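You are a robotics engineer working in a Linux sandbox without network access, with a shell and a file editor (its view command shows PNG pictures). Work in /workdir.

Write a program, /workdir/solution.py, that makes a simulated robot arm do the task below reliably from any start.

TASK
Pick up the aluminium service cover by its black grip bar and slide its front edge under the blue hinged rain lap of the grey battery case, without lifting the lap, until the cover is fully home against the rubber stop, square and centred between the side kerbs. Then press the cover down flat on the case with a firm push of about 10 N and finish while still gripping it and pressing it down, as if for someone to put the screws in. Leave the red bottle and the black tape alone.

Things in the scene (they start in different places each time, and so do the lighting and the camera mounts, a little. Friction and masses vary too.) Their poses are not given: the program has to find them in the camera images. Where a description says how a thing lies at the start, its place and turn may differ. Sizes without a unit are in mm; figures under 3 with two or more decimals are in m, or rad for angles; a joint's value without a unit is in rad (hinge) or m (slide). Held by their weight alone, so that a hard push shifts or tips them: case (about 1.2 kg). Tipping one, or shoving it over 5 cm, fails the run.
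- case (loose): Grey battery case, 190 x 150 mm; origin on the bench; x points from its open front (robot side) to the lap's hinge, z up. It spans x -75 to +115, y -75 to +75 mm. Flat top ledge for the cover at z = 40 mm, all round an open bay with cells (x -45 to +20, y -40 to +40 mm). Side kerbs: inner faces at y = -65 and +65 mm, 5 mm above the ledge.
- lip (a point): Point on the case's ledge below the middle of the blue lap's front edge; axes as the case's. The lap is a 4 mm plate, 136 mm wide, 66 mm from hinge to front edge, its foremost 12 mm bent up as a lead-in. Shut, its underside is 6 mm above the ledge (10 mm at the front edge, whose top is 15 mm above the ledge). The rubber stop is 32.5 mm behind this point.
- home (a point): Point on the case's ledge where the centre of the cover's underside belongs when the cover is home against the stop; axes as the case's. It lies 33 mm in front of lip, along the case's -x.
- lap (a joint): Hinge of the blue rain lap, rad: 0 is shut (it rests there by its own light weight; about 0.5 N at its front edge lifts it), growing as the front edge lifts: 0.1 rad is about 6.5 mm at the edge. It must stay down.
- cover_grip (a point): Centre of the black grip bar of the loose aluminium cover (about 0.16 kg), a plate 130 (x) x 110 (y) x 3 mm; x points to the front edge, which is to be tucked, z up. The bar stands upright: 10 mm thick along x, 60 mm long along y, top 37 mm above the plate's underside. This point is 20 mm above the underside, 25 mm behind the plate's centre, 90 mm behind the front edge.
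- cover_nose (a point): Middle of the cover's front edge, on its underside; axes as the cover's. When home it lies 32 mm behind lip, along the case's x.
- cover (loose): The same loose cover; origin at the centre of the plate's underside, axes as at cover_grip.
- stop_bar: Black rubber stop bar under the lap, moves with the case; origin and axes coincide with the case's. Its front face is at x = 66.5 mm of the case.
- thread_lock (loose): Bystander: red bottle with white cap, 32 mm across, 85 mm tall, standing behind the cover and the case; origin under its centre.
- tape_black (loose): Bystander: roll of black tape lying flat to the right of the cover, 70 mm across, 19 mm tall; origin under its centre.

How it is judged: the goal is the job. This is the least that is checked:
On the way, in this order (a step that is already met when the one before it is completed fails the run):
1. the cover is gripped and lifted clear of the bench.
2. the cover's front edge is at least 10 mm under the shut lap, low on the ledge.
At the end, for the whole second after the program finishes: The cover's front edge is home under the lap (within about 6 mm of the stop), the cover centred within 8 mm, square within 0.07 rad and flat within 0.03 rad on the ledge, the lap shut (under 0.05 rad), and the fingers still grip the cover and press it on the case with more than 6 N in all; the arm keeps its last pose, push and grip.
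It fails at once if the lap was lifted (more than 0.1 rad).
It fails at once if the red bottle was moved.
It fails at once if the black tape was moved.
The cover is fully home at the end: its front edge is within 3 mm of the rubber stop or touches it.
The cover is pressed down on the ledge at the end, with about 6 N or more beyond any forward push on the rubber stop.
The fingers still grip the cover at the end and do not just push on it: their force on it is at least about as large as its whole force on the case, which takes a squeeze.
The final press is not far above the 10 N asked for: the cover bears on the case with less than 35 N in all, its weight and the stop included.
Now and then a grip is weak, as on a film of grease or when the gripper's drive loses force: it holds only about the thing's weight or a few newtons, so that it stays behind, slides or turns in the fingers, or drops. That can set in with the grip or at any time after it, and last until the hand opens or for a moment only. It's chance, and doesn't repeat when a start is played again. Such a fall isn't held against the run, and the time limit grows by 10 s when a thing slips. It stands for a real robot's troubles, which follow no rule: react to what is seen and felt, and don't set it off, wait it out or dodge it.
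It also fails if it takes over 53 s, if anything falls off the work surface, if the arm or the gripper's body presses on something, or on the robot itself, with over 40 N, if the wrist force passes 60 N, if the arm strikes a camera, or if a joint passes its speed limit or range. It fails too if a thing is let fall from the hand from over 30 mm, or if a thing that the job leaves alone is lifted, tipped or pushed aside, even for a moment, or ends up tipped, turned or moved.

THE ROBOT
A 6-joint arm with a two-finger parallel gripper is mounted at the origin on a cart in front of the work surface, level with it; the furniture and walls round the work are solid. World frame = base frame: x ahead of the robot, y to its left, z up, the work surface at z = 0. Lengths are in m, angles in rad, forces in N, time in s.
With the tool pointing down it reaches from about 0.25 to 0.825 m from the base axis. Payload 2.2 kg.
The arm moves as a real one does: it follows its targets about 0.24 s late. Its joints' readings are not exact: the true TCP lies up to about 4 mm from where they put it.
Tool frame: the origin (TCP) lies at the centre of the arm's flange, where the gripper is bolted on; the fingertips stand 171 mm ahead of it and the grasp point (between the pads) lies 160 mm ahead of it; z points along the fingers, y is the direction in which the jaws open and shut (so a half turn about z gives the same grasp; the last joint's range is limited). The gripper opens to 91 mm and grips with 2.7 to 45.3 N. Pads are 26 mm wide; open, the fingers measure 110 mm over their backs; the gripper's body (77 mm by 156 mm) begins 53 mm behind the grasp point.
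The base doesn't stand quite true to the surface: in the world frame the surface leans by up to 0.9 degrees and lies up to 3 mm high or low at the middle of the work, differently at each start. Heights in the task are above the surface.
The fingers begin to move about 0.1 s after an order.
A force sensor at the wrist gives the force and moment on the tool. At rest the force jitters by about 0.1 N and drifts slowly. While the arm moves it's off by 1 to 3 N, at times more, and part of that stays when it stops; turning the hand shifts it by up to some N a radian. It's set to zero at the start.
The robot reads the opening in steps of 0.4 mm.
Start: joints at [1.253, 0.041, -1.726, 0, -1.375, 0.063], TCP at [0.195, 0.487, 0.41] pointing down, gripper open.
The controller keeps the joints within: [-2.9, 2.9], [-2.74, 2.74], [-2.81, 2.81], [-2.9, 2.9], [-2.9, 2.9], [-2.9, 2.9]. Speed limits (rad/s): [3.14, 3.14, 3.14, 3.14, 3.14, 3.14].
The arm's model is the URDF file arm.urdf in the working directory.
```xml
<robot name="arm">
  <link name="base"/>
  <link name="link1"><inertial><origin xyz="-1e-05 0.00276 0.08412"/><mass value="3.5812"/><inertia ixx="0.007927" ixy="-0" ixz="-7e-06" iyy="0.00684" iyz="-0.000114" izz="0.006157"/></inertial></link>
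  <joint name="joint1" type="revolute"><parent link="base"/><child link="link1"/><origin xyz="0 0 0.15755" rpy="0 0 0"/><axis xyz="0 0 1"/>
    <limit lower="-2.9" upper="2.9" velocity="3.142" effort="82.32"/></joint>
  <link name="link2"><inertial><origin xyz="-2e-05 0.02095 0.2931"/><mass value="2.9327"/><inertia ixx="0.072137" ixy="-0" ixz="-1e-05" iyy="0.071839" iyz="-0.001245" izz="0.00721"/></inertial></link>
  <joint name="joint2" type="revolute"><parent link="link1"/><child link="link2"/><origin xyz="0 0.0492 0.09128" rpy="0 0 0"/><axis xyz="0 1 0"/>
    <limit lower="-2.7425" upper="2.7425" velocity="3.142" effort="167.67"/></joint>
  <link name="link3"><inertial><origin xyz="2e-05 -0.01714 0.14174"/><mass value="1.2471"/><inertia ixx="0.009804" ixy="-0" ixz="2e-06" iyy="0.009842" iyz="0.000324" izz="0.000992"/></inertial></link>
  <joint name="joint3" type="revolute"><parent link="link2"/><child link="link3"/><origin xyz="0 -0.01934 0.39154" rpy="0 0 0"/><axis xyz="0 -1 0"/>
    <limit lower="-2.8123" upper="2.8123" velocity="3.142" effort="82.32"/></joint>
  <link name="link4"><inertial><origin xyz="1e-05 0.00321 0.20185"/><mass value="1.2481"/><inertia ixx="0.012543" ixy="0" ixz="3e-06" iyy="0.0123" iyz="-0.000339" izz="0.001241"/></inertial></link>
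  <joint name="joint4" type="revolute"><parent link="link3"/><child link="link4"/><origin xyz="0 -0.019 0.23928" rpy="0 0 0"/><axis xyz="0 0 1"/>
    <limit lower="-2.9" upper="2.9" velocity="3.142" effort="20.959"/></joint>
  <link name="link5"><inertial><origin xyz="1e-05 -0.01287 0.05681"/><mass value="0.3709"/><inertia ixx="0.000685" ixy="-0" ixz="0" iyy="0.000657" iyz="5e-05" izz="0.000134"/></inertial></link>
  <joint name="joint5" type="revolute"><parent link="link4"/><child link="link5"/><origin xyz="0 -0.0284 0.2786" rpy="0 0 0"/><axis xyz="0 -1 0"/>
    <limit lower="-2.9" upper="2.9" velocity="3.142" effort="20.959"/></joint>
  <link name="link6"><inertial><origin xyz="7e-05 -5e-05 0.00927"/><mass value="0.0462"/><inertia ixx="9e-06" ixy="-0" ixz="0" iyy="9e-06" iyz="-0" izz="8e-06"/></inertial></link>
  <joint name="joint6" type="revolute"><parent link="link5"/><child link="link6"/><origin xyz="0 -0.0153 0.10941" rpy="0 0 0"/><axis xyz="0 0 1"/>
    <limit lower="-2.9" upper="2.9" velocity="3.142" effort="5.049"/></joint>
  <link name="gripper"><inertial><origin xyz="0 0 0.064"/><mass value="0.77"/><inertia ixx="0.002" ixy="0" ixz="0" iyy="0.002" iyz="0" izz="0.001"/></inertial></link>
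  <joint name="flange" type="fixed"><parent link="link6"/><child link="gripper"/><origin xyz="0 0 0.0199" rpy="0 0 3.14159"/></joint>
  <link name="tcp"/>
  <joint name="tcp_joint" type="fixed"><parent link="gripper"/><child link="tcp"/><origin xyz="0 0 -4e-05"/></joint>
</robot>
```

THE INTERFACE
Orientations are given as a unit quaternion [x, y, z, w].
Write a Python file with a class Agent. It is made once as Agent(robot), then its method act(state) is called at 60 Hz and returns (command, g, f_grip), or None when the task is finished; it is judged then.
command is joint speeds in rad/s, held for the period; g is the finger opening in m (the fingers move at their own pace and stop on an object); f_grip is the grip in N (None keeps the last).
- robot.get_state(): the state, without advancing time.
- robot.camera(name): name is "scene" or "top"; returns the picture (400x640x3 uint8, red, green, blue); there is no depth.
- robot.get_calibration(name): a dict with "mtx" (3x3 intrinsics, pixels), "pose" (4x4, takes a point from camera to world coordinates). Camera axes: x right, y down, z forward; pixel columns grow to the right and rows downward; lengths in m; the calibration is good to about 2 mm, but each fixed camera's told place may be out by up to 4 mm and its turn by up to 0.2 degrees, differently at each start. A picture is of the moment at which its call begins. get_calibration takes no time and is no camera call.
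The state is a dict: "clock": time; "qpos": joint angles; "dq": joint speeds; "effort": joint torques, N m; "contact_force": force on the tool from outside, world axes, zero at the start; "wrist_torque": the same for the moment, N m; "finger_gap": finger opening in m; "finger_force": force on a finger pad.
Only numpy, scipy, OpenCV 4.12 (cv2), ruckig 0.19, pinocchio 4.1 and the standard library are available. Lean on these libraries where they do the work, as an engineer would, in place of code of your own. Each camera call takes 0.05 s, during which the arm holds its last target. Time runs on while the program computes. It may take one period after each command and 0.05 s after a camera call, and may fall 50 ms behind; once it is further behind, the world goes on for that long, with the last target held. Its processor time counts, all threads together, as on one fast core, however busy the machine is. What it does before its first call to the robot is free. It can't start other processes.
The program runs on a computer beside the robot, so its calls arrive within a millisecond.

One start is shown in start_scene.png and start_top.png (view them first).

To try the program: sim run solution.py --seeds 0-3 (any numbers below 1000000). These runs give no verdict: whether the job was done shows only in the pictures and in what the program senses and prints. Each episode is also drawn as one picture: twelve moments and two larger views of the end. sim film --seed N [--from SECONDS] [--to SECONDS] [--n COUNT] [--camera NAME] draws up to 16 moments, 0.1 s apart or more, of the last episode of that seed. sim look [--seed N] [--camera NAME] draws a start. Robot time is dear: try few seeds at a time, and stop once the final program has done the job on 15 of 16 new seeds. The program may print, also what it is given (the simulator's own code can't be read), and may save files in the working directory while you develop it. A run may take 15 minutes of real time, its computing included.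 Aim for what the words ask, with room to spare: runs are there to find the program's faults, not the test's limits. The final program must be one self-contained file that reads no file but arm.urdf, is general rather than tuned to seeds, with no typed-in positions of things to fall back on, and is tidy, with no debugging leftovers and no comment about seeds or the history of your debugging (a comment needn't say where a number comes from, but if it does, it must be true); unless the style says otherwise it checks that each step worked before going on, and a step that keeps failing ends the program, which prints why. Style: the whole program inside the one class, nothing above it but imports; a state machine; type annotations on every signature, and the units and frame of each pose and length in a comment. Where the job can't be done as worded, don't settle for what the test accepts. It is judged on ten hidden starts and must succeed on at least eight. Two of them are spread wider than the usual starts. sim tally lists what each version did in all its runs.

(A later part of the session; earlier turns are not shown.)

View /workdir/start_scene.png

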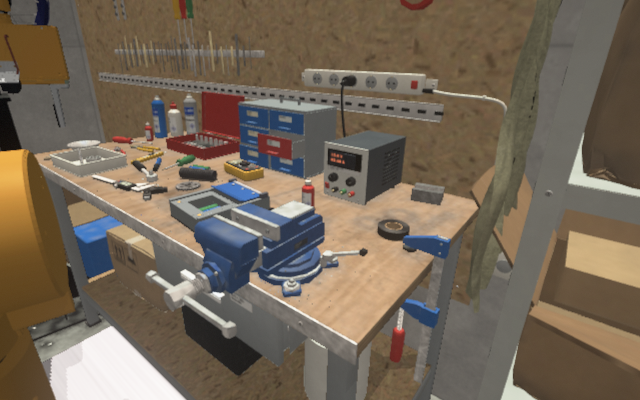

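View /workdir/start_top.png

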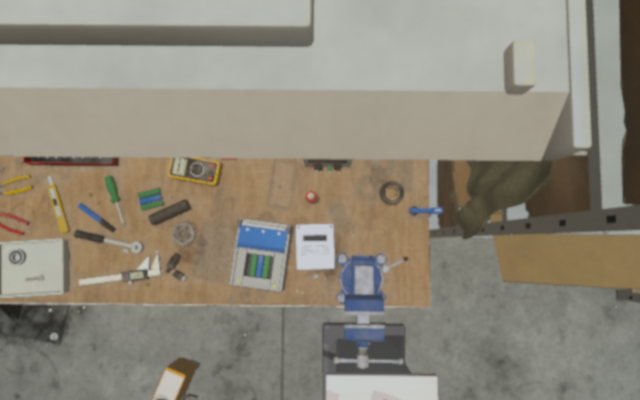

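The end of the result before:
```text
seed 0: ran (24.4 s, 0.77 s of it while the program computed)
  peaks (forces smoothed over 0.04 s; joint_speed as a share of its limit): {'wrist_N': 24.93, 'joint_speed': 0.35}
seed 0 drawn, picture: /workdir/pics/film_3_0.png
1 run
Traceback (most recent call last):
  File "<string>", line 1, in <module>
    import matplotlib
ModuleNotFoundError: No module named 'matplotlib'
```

```bash
cd /workdir; cat > plot.py <<'E'
import cv2,numpy as np
def plot(t,panels,tags,fn,W=1800,H=190):
    out=[]
    for name,Y in panels:
        Y=np.array(Y).reshape(len(t),-1);im=np.full((H,W,3),255,np.uint8);lo,hi=Y.min(),Y.max()+1e-9
        X=(50+(t-t[0])/(t[-1]-t[0])*(W-60)).astype(int)
        for v in np.linspace(lo,hi,5):
            y=int(H-10-(v-lo)/(hi-lo)*(H-25));cv2.line(im,(50,y),(W,y),(225,225,225));cv2.putText(im,'%.3g'%v,(0,y),0,.38,(0,0,0))
        n=0
        for i in range(len(t)):
            if i==0 or tags[i]!=tags[i-1]:
                cv2.line(im,(X[i],0),(X[i],H),(200,200,200));n+=1
                if not out:cv2.putText(im,'%s %.1f'%(tags[i],t[i]),(X[i],22+12*(n%4)),0,.38,(0,0,0))
        for k in range(Y.shape[1]):
            cv2.polylines(im,[np.c_[X,H-10-(Y[:,k]-lo)/(hi-lo)*(H-25)].astype(np.int32)],False,[(0,0,220),(0,150,0),(220,0,0),(0,0,0)][k%4],1,cv2.LINE_AA)
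        cv2.putText(im,name,(W-200,12),0,.45,(0,0,0));out.append(im)
    cv2.imwrite(fn,np.vstack(out))
E
cat > v.py <<'E'
import pickle,glob,sys
from plot import *
log,pics,ct,cs,info=pickle.load(open(sorted(glob.glob('d/e_*'))[int(sys.argv[1])],'rb'))
tags=[l[0] for l in log];L=np.array([l[1] for l in log]);t=L[:,0]
plot(t,[('F',np.clip(L[:,13:16],-8,16)),('M',L[:,16:19]),('z',np.clip(L[:,[3,9]],0,.08)*1e3),('err',np.clip(L[:,7:10]-L[:,1:4],-.003,.003)*1e3),('tilt',np.clip(L[:,10:12],-.01,.01)),('gap',np.clip(L[:,19],0,.015)*1e3),('ff',L[:,20])],tags,'z1.png')
cv2.imwrite('z2.png',np.vstack([np.hstack([cv2.resize(p[2][170:320,190:370,::-1],(540,450),interpolation=cv2.INTER_CUBIC) for p in pics[k:k+3]]) for k in(1,4)]+[np.hstack([cv2.resize(p[3][130:280,140:320,::-1],(540,450),interpolation=cv2.INTER_CUBIC) for p in pics[3:6]])]))
E
python3 v.py -1
```

View /workdir/z1.png

View /workdir/z2.png

View /workdir/pics/film_3_0.png

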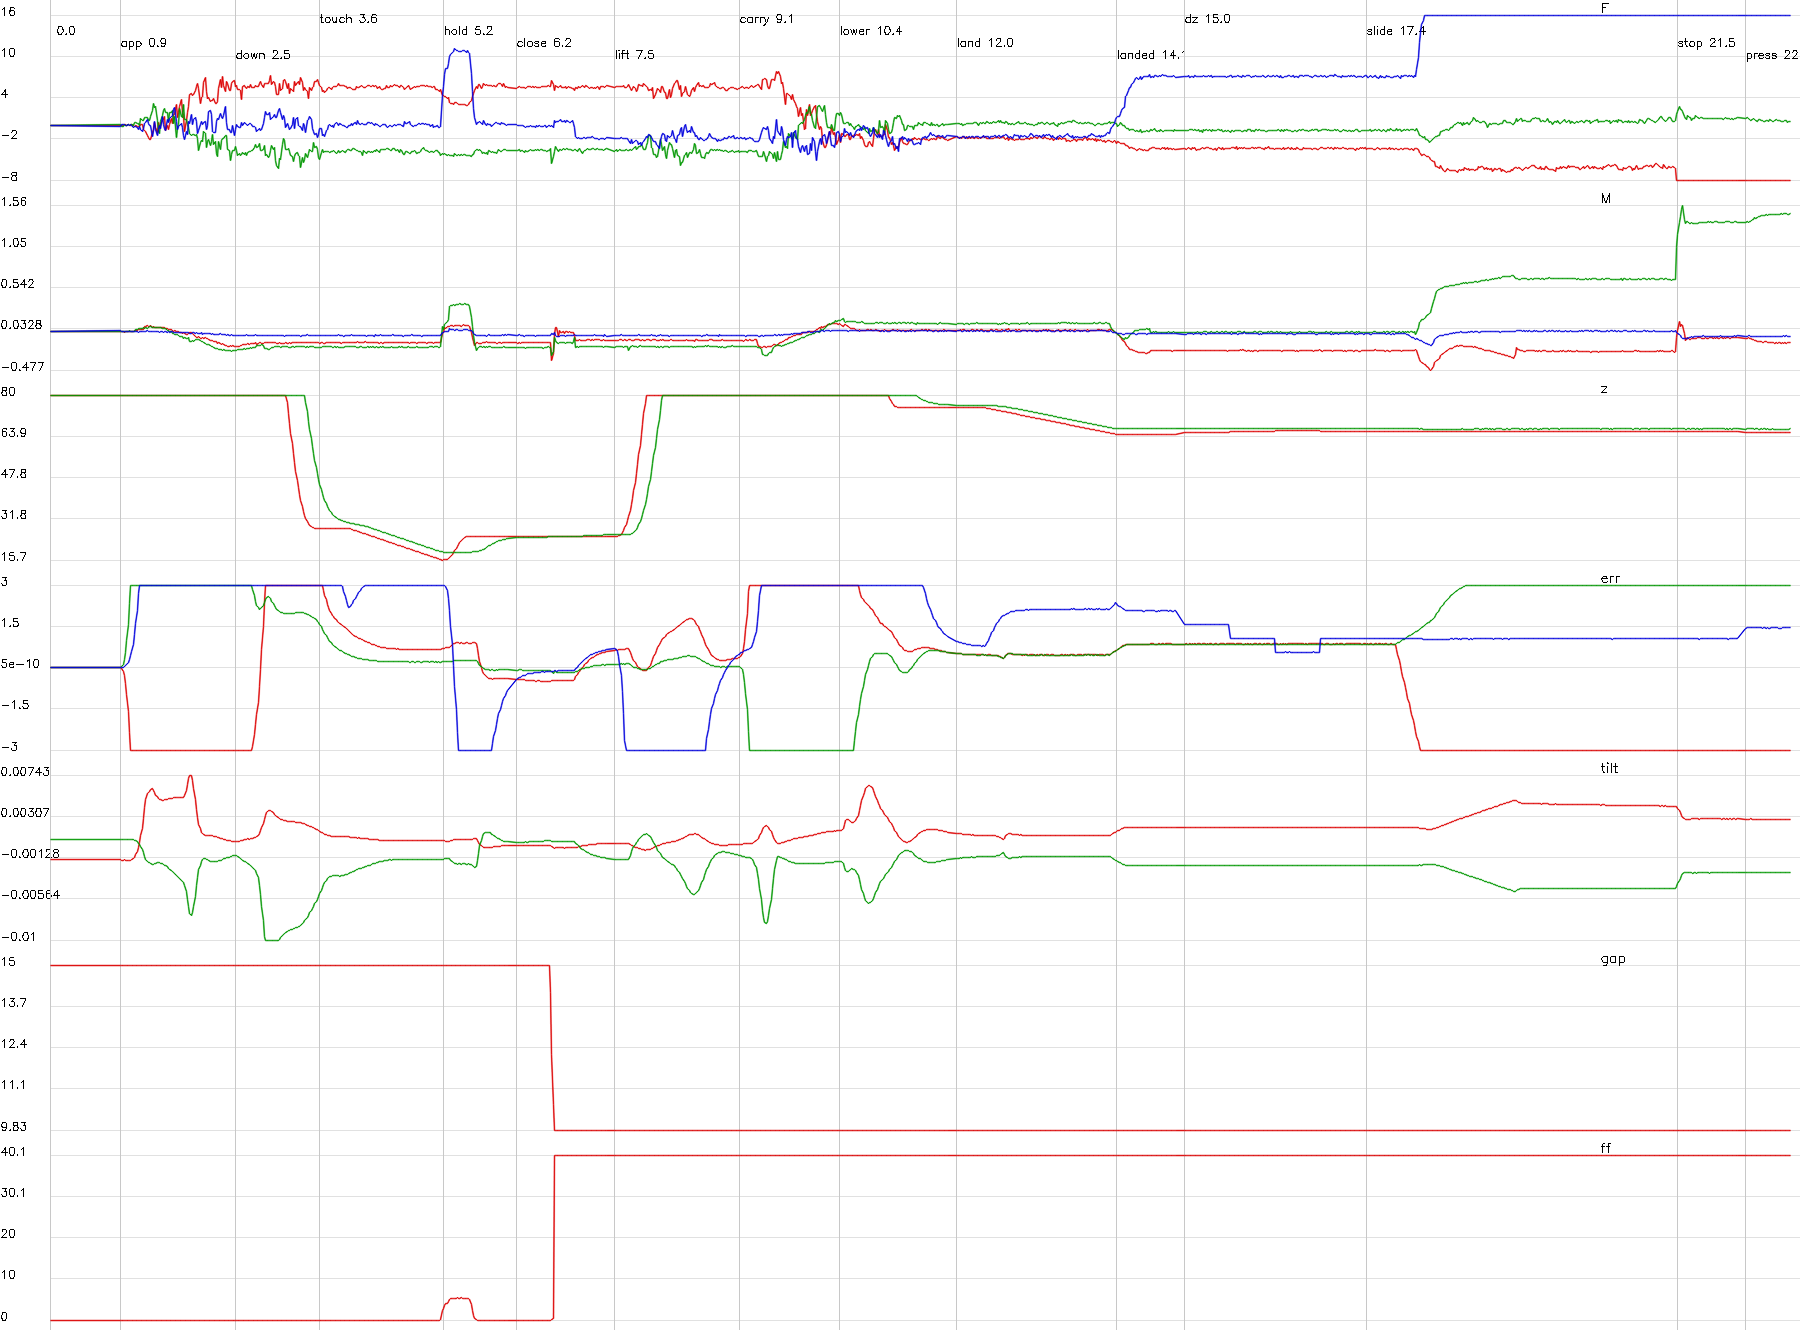

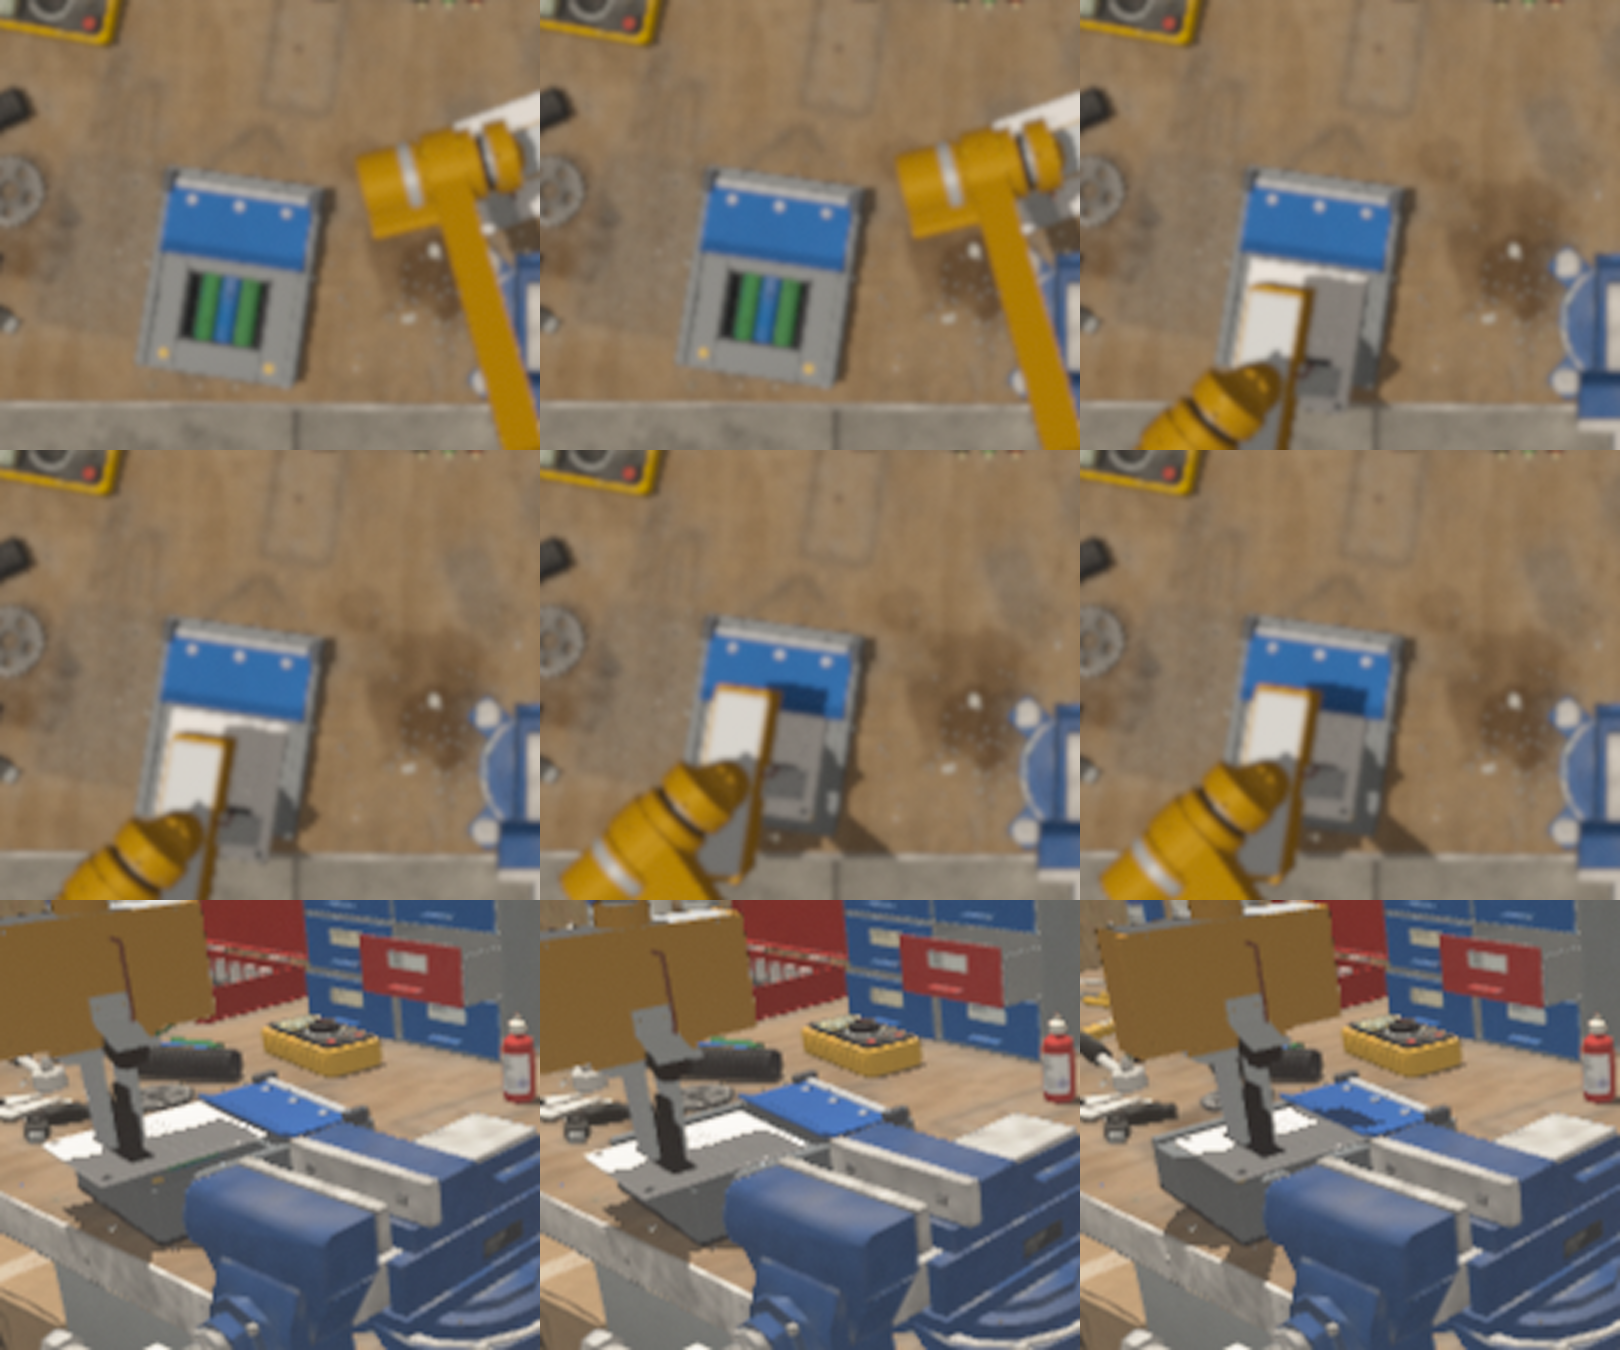

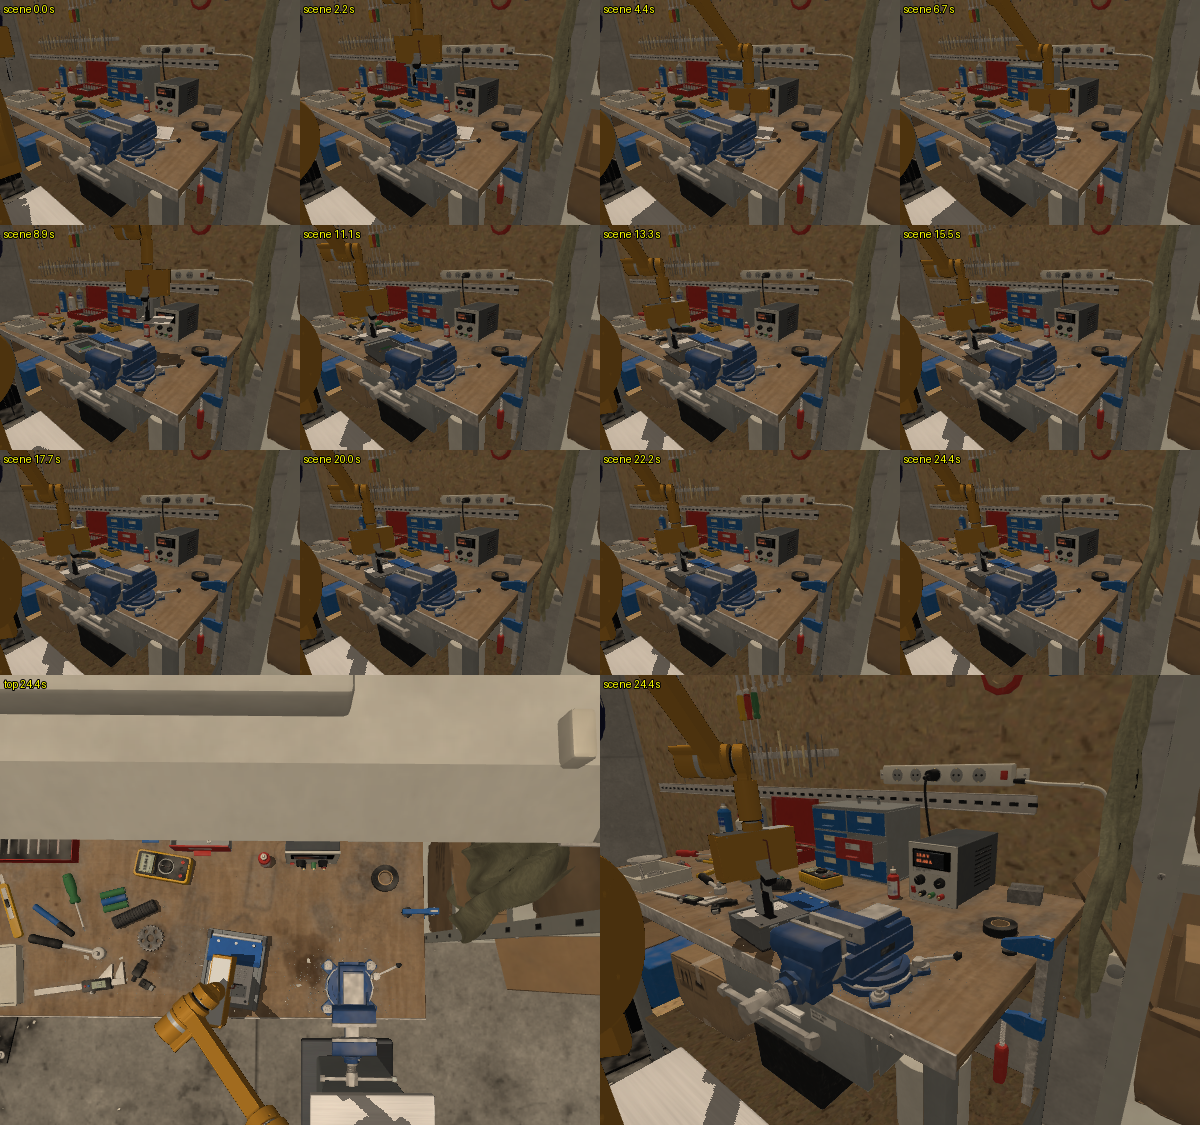

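```bash
cd /workdir; cat > n.py <<'E'
import pickle,glob,sys,numpy as np
log,pics,ct,cs,info=pickle.load(open(sorted(glob.glob('d/e_*'))[int(sys.argv[1])],'rb'))
np.set_printoptions(precision=2,suppress=True,linewidth=200)
for a in sys.argv[2:]:
  t0,t1,k=map(float,a.split(','))
  for tag,l in [x for x in log if t0<=x[1][0]<=t1][::int(k)]:print(tag,'%.2f'%l[0],l[1:4]*1e3,(l[7:10])*1e3,l[10:12]*1e3,l[13:16],l[16:19],'%.1f %.1f'%(l[19]*1e3,l[20]))
E
python3 n.py -1 5.0,5.8,3 6.6,7.2,3 13.7,14.6,3 17.6,19.6,6 21.2,23.5,4
```

```text
touch 5.00 [570.07 119.25  17.5 ] [570.73 119.46  20.53] [ 0.49 -1.48] [ 5.66 -3.88  0.14] [-0.14 -0.19 -0.05] 49.9 0.0
touch 5.05 [570.07 119.25  17.  ] [570.74 119.46  20.04] [ 0.5  -1.49] [ 5.39 -3.87  0.06] [-0.14 -0.19 -0.05] 49.9 0.0
touch 5.10 [570.07 119.25  16.5 ] [570.73 119.46  19.53] [ 0.49 -1.47] [ 5.19 -3.72 -0.27] [-0.14 -0.19 -0.05] 49.9 0.0
touch 5.15 [570.07 119.25  16.  ] [570.73 119.45  19.03] [ 0.49 -1.48] [ 4.9  -3.93 -0.35] [-0.14 -0.19 -0.05] 49.9 0.0
hold 5.20 [570.07 119.25  15.67] [570.78 119.47  18.77] [ 0.47 -1.45] [ 4.34 -4.29  5.66] [-0.02  0.03 -0.01] 49.9 2.9
hold 5.25 [570.07 119.25  15.96] [570.8  119.46  18.76] [ 0.45 -1.42] [ 3.85 -4.43  8.23] [ 0.06  0.13 -0.  ] 49.9 4.0
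hold 5.30 [570.07 119.25  17.22] [570.84 119.47  18.73] [ 0.49 -1.55] [ 3.17 -4.48 10.23] [0.07 0.32 0.02] 49.9 5.1
hold 5.35 [570.07 119.25  19.44] [570.96 119.51  18.73] [ 0.61 -1.96] [ 3.22 -4.2  11.08] [0.07 0.32 0.02] 49.9 5.3
hold 5.40 [570.07 119.25  21.89] [570.97 119.5   18.73] [ 0.6  -1.97] [ 2.92 -4.3  10.64] [0.08 0.33 0.01] 49.9 5.3
hold 5.45 [570.07 119.25  23.84] [570.96 119.51  18.73] [ 0.61 -1.96] [ 2.98 -4.36 10.85] [0.07 0.33 0.02] 49.9 5.3
hold 5.50 [570.07 119.25  24.68] [570.97 119.5   18.74] [ 0.61 -1.98] [ 2.88 -4.45 10.6 ] [0.07 0.33 0.03] 49.9 5.3
hold 5.55 [570.07 119.25  24.79] [570.96 119.5   18.73] [ 0.61 -1.98] [ 3.2  -4.45 10.37] [0.06 0.31 0.01] 49.9 5.0
hold 5.60 [570.07 119.25  24.79] [570.97 119.5   18.82] [ 0.68 -2.24] [ 4.61 -4.35  2.43] [-0.13 -0.06 -0.03] 49.9 1.2
hold 5.65 [570.07 119.25  24.79] [570.76 119.47  18.95] [ 0.53 -1.64] [ 5.29 -3.57  0.39] [-0.14 -0.22 -0.05] 49.9 0.0
hold 5.70 [570.07 119.25  24.79] [570.07 119.27  19.44] [-0.06  0.56] [ 5.33 -3.91  0.18] [-0.16 -0.19 -0.06] 49.9 0.0
hold 5.75 [570.07 119.25  24.79] [569.77 119.19  20.25] [-0.26  1.33] [ 5.67 -4.12  0.12] [-0.14 -0.2  -0.05] 49.9 0.0
hold 5.80 [570.07 119.25  24.79] [569.67 119.17  21.17] [-0.26  1.34] [ 5.77 -3.78  0.05] [-0.14 -0.19 -0.04] 49.9 0.0
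close 6.60 [570.07 119.25  24.79] [569.56 119.13  24.64] [-0.03  0.46] [ 5.61 -3.74 -0.12] [-0.13 -0.2  -0.05] 16.1 0.0
close 6.65 [570.07 119.25  24.79] [569.6  119.05  24.66] [-0.27  0.4 ] [ 5.95 -4.6  -0.42] [-0.27 -0.24 -0.04] 10.6 0.4
close 6.70 [570.07 119.25  24.79] [569.58 119.06  24.66] [-0.27  0.43] [ 5.63 -3.43  0.58] [ 0.05 -0.14 -0.06] 9.8 40.0
close 6.75 [570.07 119.25  24.79] [569.59 119.08  24.67] [-0.27  0.41] [ 5.68 -3.49  0.73] [-0.02 -0.14 -0.05] 9.8 40.0
close 6.80 [570.07 119.25  24.79] [569.58 119.07  24.66] [-0.28  0.41] [ 5.51 -3.54  0.61] [-0.02 -0.14 -0.05] 9.8 40.0
close 6.85 [570.07 119.25  24.79] [569.6  119.08  24.67] [-0.27  0.4 ] [ 5.66 -3.61  0.58] [-0.01 -0.14 -0.05] 9.8 40.0
close 6.90 [570.07 119.25  24.79] [569.59 119.07  24.67] [-0.27  0.41] [ 5.35 -3.73  0.65] [-0.01 -0.15 -0.05] 9.8 40.0
close 6.95 [570.07 119.25  24.79] [569.73 119.1   24.74] [-0.23  0.2 ] [ 5.52 -3.52 -1.63] [-0.11 -0.2  -0.05] 9.8 40.0
close 7.00 [570.07 119.25  24.79] [569.94 119.17  24.91] [-0.11 -0.17] [ 5.49 -3.39 -1.89] [-0.1  -0.19 -0.06] 9.8 40.0
close 7.05 [570.07 119.25  24.79] [570.12 119.22  25.03] [-0.05 -0.47] [ 5.56 -3.91 -1.77] [-0.11 -0.19 -0.05] 9.8 40.0
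close 7.10 [570.07 119.25  24.79] [570.27 119.25  25.15] [ 0.03 -0.72] [ 5.54 -3.46 -1.83] [-0.11 -0.19 -0.05] 9.8 40.0
close 7.15 [570.07 119.25  24.79] [570.4  119.28  25.25] [ 0.08 -0.94] [ 5.48 -3.54 -1.85] [-0.11 -0.19 -0.05] 9.8 40.0
close 7.20 [570.07 119.25  24.79] [570.48 119.31  25.31] [ 0.12 -1.08] [ 5.45 -3.53 -1.98] [-0.1  -0.19 -0.04] 9.8 40.0
land 13.70 [388.31 372.59  67.  ] [388.77 373.03  69.12] [ 1.02 -1.17] [-1.94  0.15 -1.75] [0.01 0.1  0.  ] 9.8 40.0
land 13.75 [388.31 372.59  66.7 ] [388.77 373.04  68.82] [ 1.03 -1.18] [-2.17  0.28 -1.57] [0.01 0.1  0.01] 9.8 40.0
land 13.80 [388.31 372.59  66.4 ] [388.77 373.04  68.52] [ 1.03 -1.18] [-2.23 -0.14 -1.46] [0.02 0.11 0.01] 9.8 40.0
land 13.85 [388.31 372.59  66.1 ] [388.76 373.05  68.23] [ 1.04 -1.18] [-2.12  0.23 -1.61] [0.02 0.1  0.01] 9.8 40.0
land 13.90 [388.31 372.59  65.8 ] [388.77 373.04  67.92] [ 1.04 -1.17] [-2.24  0.09 -1.48] [0.02 0.1  0.01] 9.8 40.0
land 13.95 [388.31 372.59  65.5 ] [388.77 373.04  67.62] [ 1.03 -1.17] [-2.49  0.27 -1.51] [0.01 0.11 0.01] 9.8 40.0
land 14.00 [388.31 372.59  65.2 ] [388.77 373.04  67.33] [ 1.04 -1.18] [-2.21  0.45 -1.17] [0.02 0.09 0.  ] 9.8 40.0
land 14.05 [388.31 372.59  64.9 ] [388.84 373.12  67.13] [ 1.22 -1.36] [-2.53  0.32 -0.21] [ 0.01  0.02 -0.01] 9.8 40.0
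landed 14.10 [388.31 372.59  64.7 ] [388.94 373.22  67.02] [ 1.48 -1.63] [-2.65  0.19  1.11] [-0.03 -0.02 -0.02] 9.8 40.0
landed 14.15 [388.31 372.59  64.7 ] [389.03 373.3   66.9 ] [ 1.67 -1.85] [-2.74  0.33  1.62] [-0.07 -0.07 -0.02] 9.8 40.0
landed 14.20 [388.31 372.59  64.7 ] [389.1  373.38  66.8 ] [ 1.86 -2.03] [-2.71 -0.05  2.59] [-0.12 -0.1  -0.04] 9.8 40.0
landed 14.25 [388.31 372.59  64.7 ] [389.16 373.42  66.76] [ 1.92 -2.14] [-3.06 -0.52  5.02] [-0.2  -0.07 -0.02] 9.8 40.0
landed 14.30 [388.31 372.59  64.7 ] [389.16 373.42  66.76] [ 1.91 -2.13] [-3.21 -0.6   5.86] [-0.22 -0.03 -0.02] 9.8 40.1
landed 14.35 [388.31 372.59  64.7 ] [389.16 373.42  66.76] [ 1.89 -2.11] [-3.52 -0.95  6.77] [-0.25  0.01 -0.03] 9.8 40.1
landed 14.40 [388.31 372.59  64.7 ] [389.16 373.42  66.76] [ 1.89 -2.11] [-3.43 -0.91  6.7 ] [-0.26  0.02 -0.03] 9.8 40.1
landed 14.45 [388.31 372.59  64.7 ] [389.16 373.42  66.75] [ 1.88 -2.1 ] [-3.71 -0.98  7.01] [-0.27  0.03 -0.03] 9.8 40.1
landed 14.50 [388.31 372.59  64.7 ] [389.16 373.42  66.77] [ 1.88 -2.11] [-3.66 -0.81  7.07] [-0.27  0.03 -0.03] 9.8 40.1
landed 14.55 [388.31 372.59  64.7 ] [389.17 373.43  66.76] [ 1.91 -2.13] [-3.36 -0.68  6.88] [-0.24 -0.01 -0.02] 9.8 40.1
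landed 14.60 [388.31 372.59  64.7 ] [389.16 373.44  66.76] [ 1.91 -2.13] [-3.34 -0.55  7.18] [-0.23 -0.01 -0.02] 9.8 40.1
slide 17.60 [388.31 372.59  65.7 ] [389.16 373.43  66.76] [ 1.9  -2.12] [-3.43 -0.94  6.96] [-0.24 -0.01 -0.03] 9.8 40.1
slide 17.70 [388.31 372.59  65.7 ] [389.16 373.43  66.75] [ 1.88 -2.12] [-3.34 -0.76  7.04] [-0.24 -0.01 -0.03] 9.8 40.1
slide 17.80 [388.51 372.56  65.7 ] [389.17 373.43  66.76] [ 1.9  -2.13] [-3.43 -0.54  7.04] [-0.24 -0.01 -0.03] 9.8 40.1
slide 17.90 [389.7  372.39  65.7 ] [389.16 373.42  66.76] [ 1.89 -2.12] [-3.47 -0.72  7.14] [-0.23 -0.01 -0.03] 9.8 40.1
slide 18.00 [390.88 372.22  65.7 ] [389.16 373.43  66.76] [ 1.91 -2.11] [-3.39 -0.6   7.18] [-0.24 -0.01 -0.08] 9.8 40.1
slide 18.10 [392.07 372.05  65.7 ] [389.19 373.44  66.74] [ 1.8  -2.07] [-4.03 -1.53 11.96] [-0.35  0.11 -0.11] 9.8 40.1
slide 18.20 [393.26 371.88  65.7 ] [389.23 373.47  66.72] [ 1.71 -2.06] [-4.56 -2.06 17.8 ] [-0.44  0.2  -0.15] 9.8 40.1
slide 18.30 [394.45 371.71  65.7 ] [389.44 373.54  66.72] [ 1.78 -2.05] [-5.31 -1.79 19.69] [-0.38  0.41 -0.1 ] 9.8 40.1
slide 18.40 [395.64 371.54  65.7 ] [390.24 373.78  66.73] [ 2.05 -2.25] [-6.22 -0.88 19.99] [-0.29  0.53 -0.05] 9.8 40.1
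slide 18.50 [396.82 371.37  65.7 ] [391.29 373.94  66.73] [ 2.37 -2.51] [-6.61 -0.64 19.6 ] [-0.22  0.56 -0.03] 9.8 40.0
slide 18.60 [398.01 371.2   65.7 ] [392.46 374.01  66.74] [ 2.69 -2.81] [-6.94  0.29 19.54] [-0.18  0.58 -0.01] 9.8 40.0
slide 18.70 [399.2  371.04  65.7 ] [393.67 373.99  66.74] [ 2.96 -3.06] [-6.14  0.06 19.19] [-0.18  0.6  -0.01] 9.8 40.0
slide 18.80 [400.39 370.87  65.7 ] [394.91 373.94  66.73] [ 3.25 -3.32] [-6.43  0.71 19.28] [-0.19  0.61 -0.01] 9.8 40.0
slide 18.90 [401.58 370.7   65.7 ] [396.16 373.88  66.74] [ 3.52 -3.6 ] [-6.19  0.3  19.2 ] [-0.21  0.62 -0.01] 9.8 40.0
slide 19.00 [402.76 370.53  65.7 ] [397.43 373.81  66.74] [ 3.8  -3.88] [-6.51 -0.3  19.19] [-0.24  0.63 -0.  ] 9.8 40.0
slide 19.10 [403.95 370.36  65.7 ] [398.69 373.72  66.74] [ 4.06 -4.15] [-6.26  0.18 19.42] [-0.26  0.65 -0.01] 9.8 40.0
slide 19.20 [405.14 370.19  65.7 ] [399.95 373.64  66.73] [ 4.32 -4.42] [-6.54  0.23 19.71] [-0.28  0.67 -0.01] 9.8 40.0
slide 19.30 [406.33 370.02  65.7 ] [401.22 373.56  66.74] [ 4.62 -4.71] [-6.77  0.35 19.48] [-0.31  0.68 -0.  ] 9.8 40.0
slide 19.40 [407.52 369.85  65.7 ] [402.4  373.42  66.75] [ 4.59 -4.68] [-6.33  0.54 18.35] [-0.22  0.65  0.01] 9.8 40.0
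slide 19.50 [408.7  369.68  65.7 ] [403.53 373.23  66.74] [ 4.42 -4.54] [-6.18  0.73 19.15] [-0.25  0.66  0.  ] 9.8 40.0
slide 19.60 [409.89 369.51  65.7 ] [404.72 373.07  66.74] [ 4.4  -4.54] [-5.83  0.9  18.89] [-0.24  0.64  0.  ] 9.8 40.0
slide 21.20 [428.9 366.8  65.7] [423.72 370.43  66.75] [ 4.18 -4.58] [-6.04  0.58 19.17] [-0.25  0.65  0.01] 9.8 40.0
slide 21.27 [429.69 366.69  65.7 ] [424.5  370.32  66.75] [ 4.16 -4.56] [-5.88  0.82 18.97] [-0.24  0.64  0.  ] 9.8 40.0
slide 21.33 [430.48 366.57  65.7 ] [425.3  370.21  66.75] [ 4.15 -4.58] [-5.74  0.75 18.78] [-0.24  0.64  0.  ] 9.8 40.0
slide 21.40 [431.28 366.46  65.7 ] [426.09 370.1   66.76] [ 4.15 -4.58] [-6.05  1.11 18.76] [-0.24  0.64 -0.  ] 9.8 40.0
slide 21.47 [432.07 366.35  65.7 ] [426.88 369.99  66.75] [ 4.15 -4.56] [-6.22  0.45 18.66] [-0.25  0.64 -0.  ] 9.8 40.0
stop 21.53 [432.46 366.29  65.7 ] [427.23 369.94  66.75] [ 3.7  -3.75] [-10.58   2.76  20.34] [ 0.13  1.35 -0.04] 9.8 40.0
stop 21.60 [432.46 366.29  65.7 ] [427.36 369.92  66.75] [ 2.82 -2.88] [-10.78   1.27  21.18] [-0.03  1.38 -0.09] 9.8 40.0
stop 21.67 [432.46 366.29  65.7 ] [427.86 369.86  66.75] [ 2.78 -2.88] [-10.63   1.08  20.88] [-0.1   1.34 -0.07] 9.8 40.0
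stop 21.73 [432.46 366.29  65.7 ] [428.25 369.82  66.74] [ 2.81 -2.92] [-10.6    0.97  20.99] [-0.08  1.34 -0.07] 9.8 40.0
stop 21.80 [432.46 366.29  65.7 ] [428.49 369.79  66.73] [ 2.78 -2.91] [-10.55   0.97  21.06] [-0.07  1.35 -0.06] 9.8 40.0
stop 21.87 [432.46 366.29  65.7 ] [428.63 369.78  66.75] [ 2.8  -2.92] [-10.5    0.95  21.36] [-0.09  1.35 -0.06] 9.8 40.0
stop 21.93 [432.46 366.29  65.7 ] [428.7  369.78  66.75] [ 2.8  -2.93] [-10.64   0.93  21.4 ] [-0.08  1.35 -0.06] 9.8 40.0
stop 22.00 [432.46 366.29  65.7 ] [428.74 369.78  66.75] [ 2.8 -2.9] [-10.82   1.    21.28] [-0.08  1.35 -0.07] 9.8 40.0
stop 22.07 [432.46 366.29  65.7 ] [428.76 369.77  66.75] [ 2.79 -2.89] [-10.5    0.89  21.32] [-0.08  1.35 -0.06] 9.8 40.0
stop 22.13 [432.46 366.29  65.7 ] [428.78 369.77  66.75] [ 2.79 -2.9 ] [-10.73   0.9   21.18] [-0.08  1.35 -0.07] 9.8 40.0
stop 22.20 [432.46 366.29  65.7 ] [428.78 369.77  66.75] [ 2.79 -2.89] [-10.66   0.93  21.15] [-0.09  1.35 -0.06] 9.8 40.0
stop 22.27 [432.46 366.29  65.7 ] [428.79 369.77  66.76] [ 2.8 -2.9] [-10.69   1.    21.23] [-0.07  1.35 -0.06] 9.8 40.0
press 22.43 [432.46 366.29  65.3 ] [428.79 369.76  66.74] [ 2.77 -2.89] [-10.58   1.04  21.28] [-0.08  1.35 -0.06] 9.8 40.0
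press 22.50 [432.46 366.29  65.3 ] [428.79 369.77  66.74] [ 2.77 -2.89] [-10.81   0.87  21.6 ] [-0.1   1.38 -0.06] 9.8 40.0
press 22.57 [432.46 366.29  65.3 ] [428.79 369.77  66.75] [ 2.77 -2.87] [-10.98   0.57  22.52] [-0.12  1.41 -0.06] 9.8 40.0
press 22.63 [432.46 366.29  65.3 ] [428.79 369.77  66.73] [ 2.75 -2.85] [-11.13   0.62  22.63] [-0.13  1.43 -0.06] 9.8 40.0
press 22.70 [432.46 366.29  65.3 ] [428.8  369.77  66.75] [ 2.75 -2.87] [-11.26   0.7   22.91] [-0.14  1.44 -0.06] 9.8 40.0
press 22.77 [432.46 366.29  65.3 ] [428.8  369.77  66.75] [ 2.76 -2.86] [-11.27   0.54  23.19] [-0.14  1.44 -0.06] 9.8 40.0
press 22.83 [432.46 366.29  65.3 ] [428.79 369.77  66.74] [ 2.73 -2.87] [-11.15   0.65  23.41] [-0.15  1.44 -0.06] 9.8 40.0
press 22.90 [432.46 366.29  65.3 ] [428.79 369.77  66.74] [ 2.72 -2.84] [-11.28   0.49  23.23] [-0.13  1.45 -0.07] 9.8 40.0
press 22.97 [432.46 366.29  65.3 ] [428.78 369.77  66.74] [ 2.73 -2.84] [-11.39   0.37  23.19] [-0.14  1.45 -0.06] 9.8 40.0
```

```bash
cd /workdir; cat > idn.py <<'E'
import pickle,glob,sys,numpy as np,pinocchio as pin
from plot import *
src=open('exp.py').read();exec(src)
class R:
    def get_state(s):return {'qpos':np.array([1.253,0.041,-1.726,0,-1.375,0.063])}
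a=Agent(R());
log,*_=pickle.load(open(sorted(glob.glob('d/e_*'))[0],'rb'));tags=[l[0] for l in log];L=np.array([l[1] for l in log]);t=L[:,0]
Qc=[];Q=[];G=[];E=[]
for l in L:
    a.q=a.ik(l[1:7]);Qc.append(a.q);q=a.ik(l[7:13]);Q.append(q);G.append(pin.computeGeneralizedGravity(a.m,a.d,q).copy())
Qc,Q,G=map(np.array,(Qc,Q,G));tau=L[:,21:27]-G
Qd=np.array([np.interp(t-.22,t,Qc[:,j]) for j in range(6)]).T
P=[]
for j in (0,1,2,4):
    P+=[('e%d mrad, dq/5'%(j+1),np.c_[np.clip((Qd-Q)[:,j]*1e3,-10,10),np.clip(L[:,27+j]*200,-10,10)]),('tau',tau[:,j])]
plot(t,P,tags,'z1.png',H=170)
print(Q[-1])
E
python3 idn.py
```

View /workdir/z1.png

```text
[ 7.69666400e-01  3.10310583e-01 -1.79913141e+00 -1.96777847e-05
 -1.02819862e+00 -6.67960650e-01]
```

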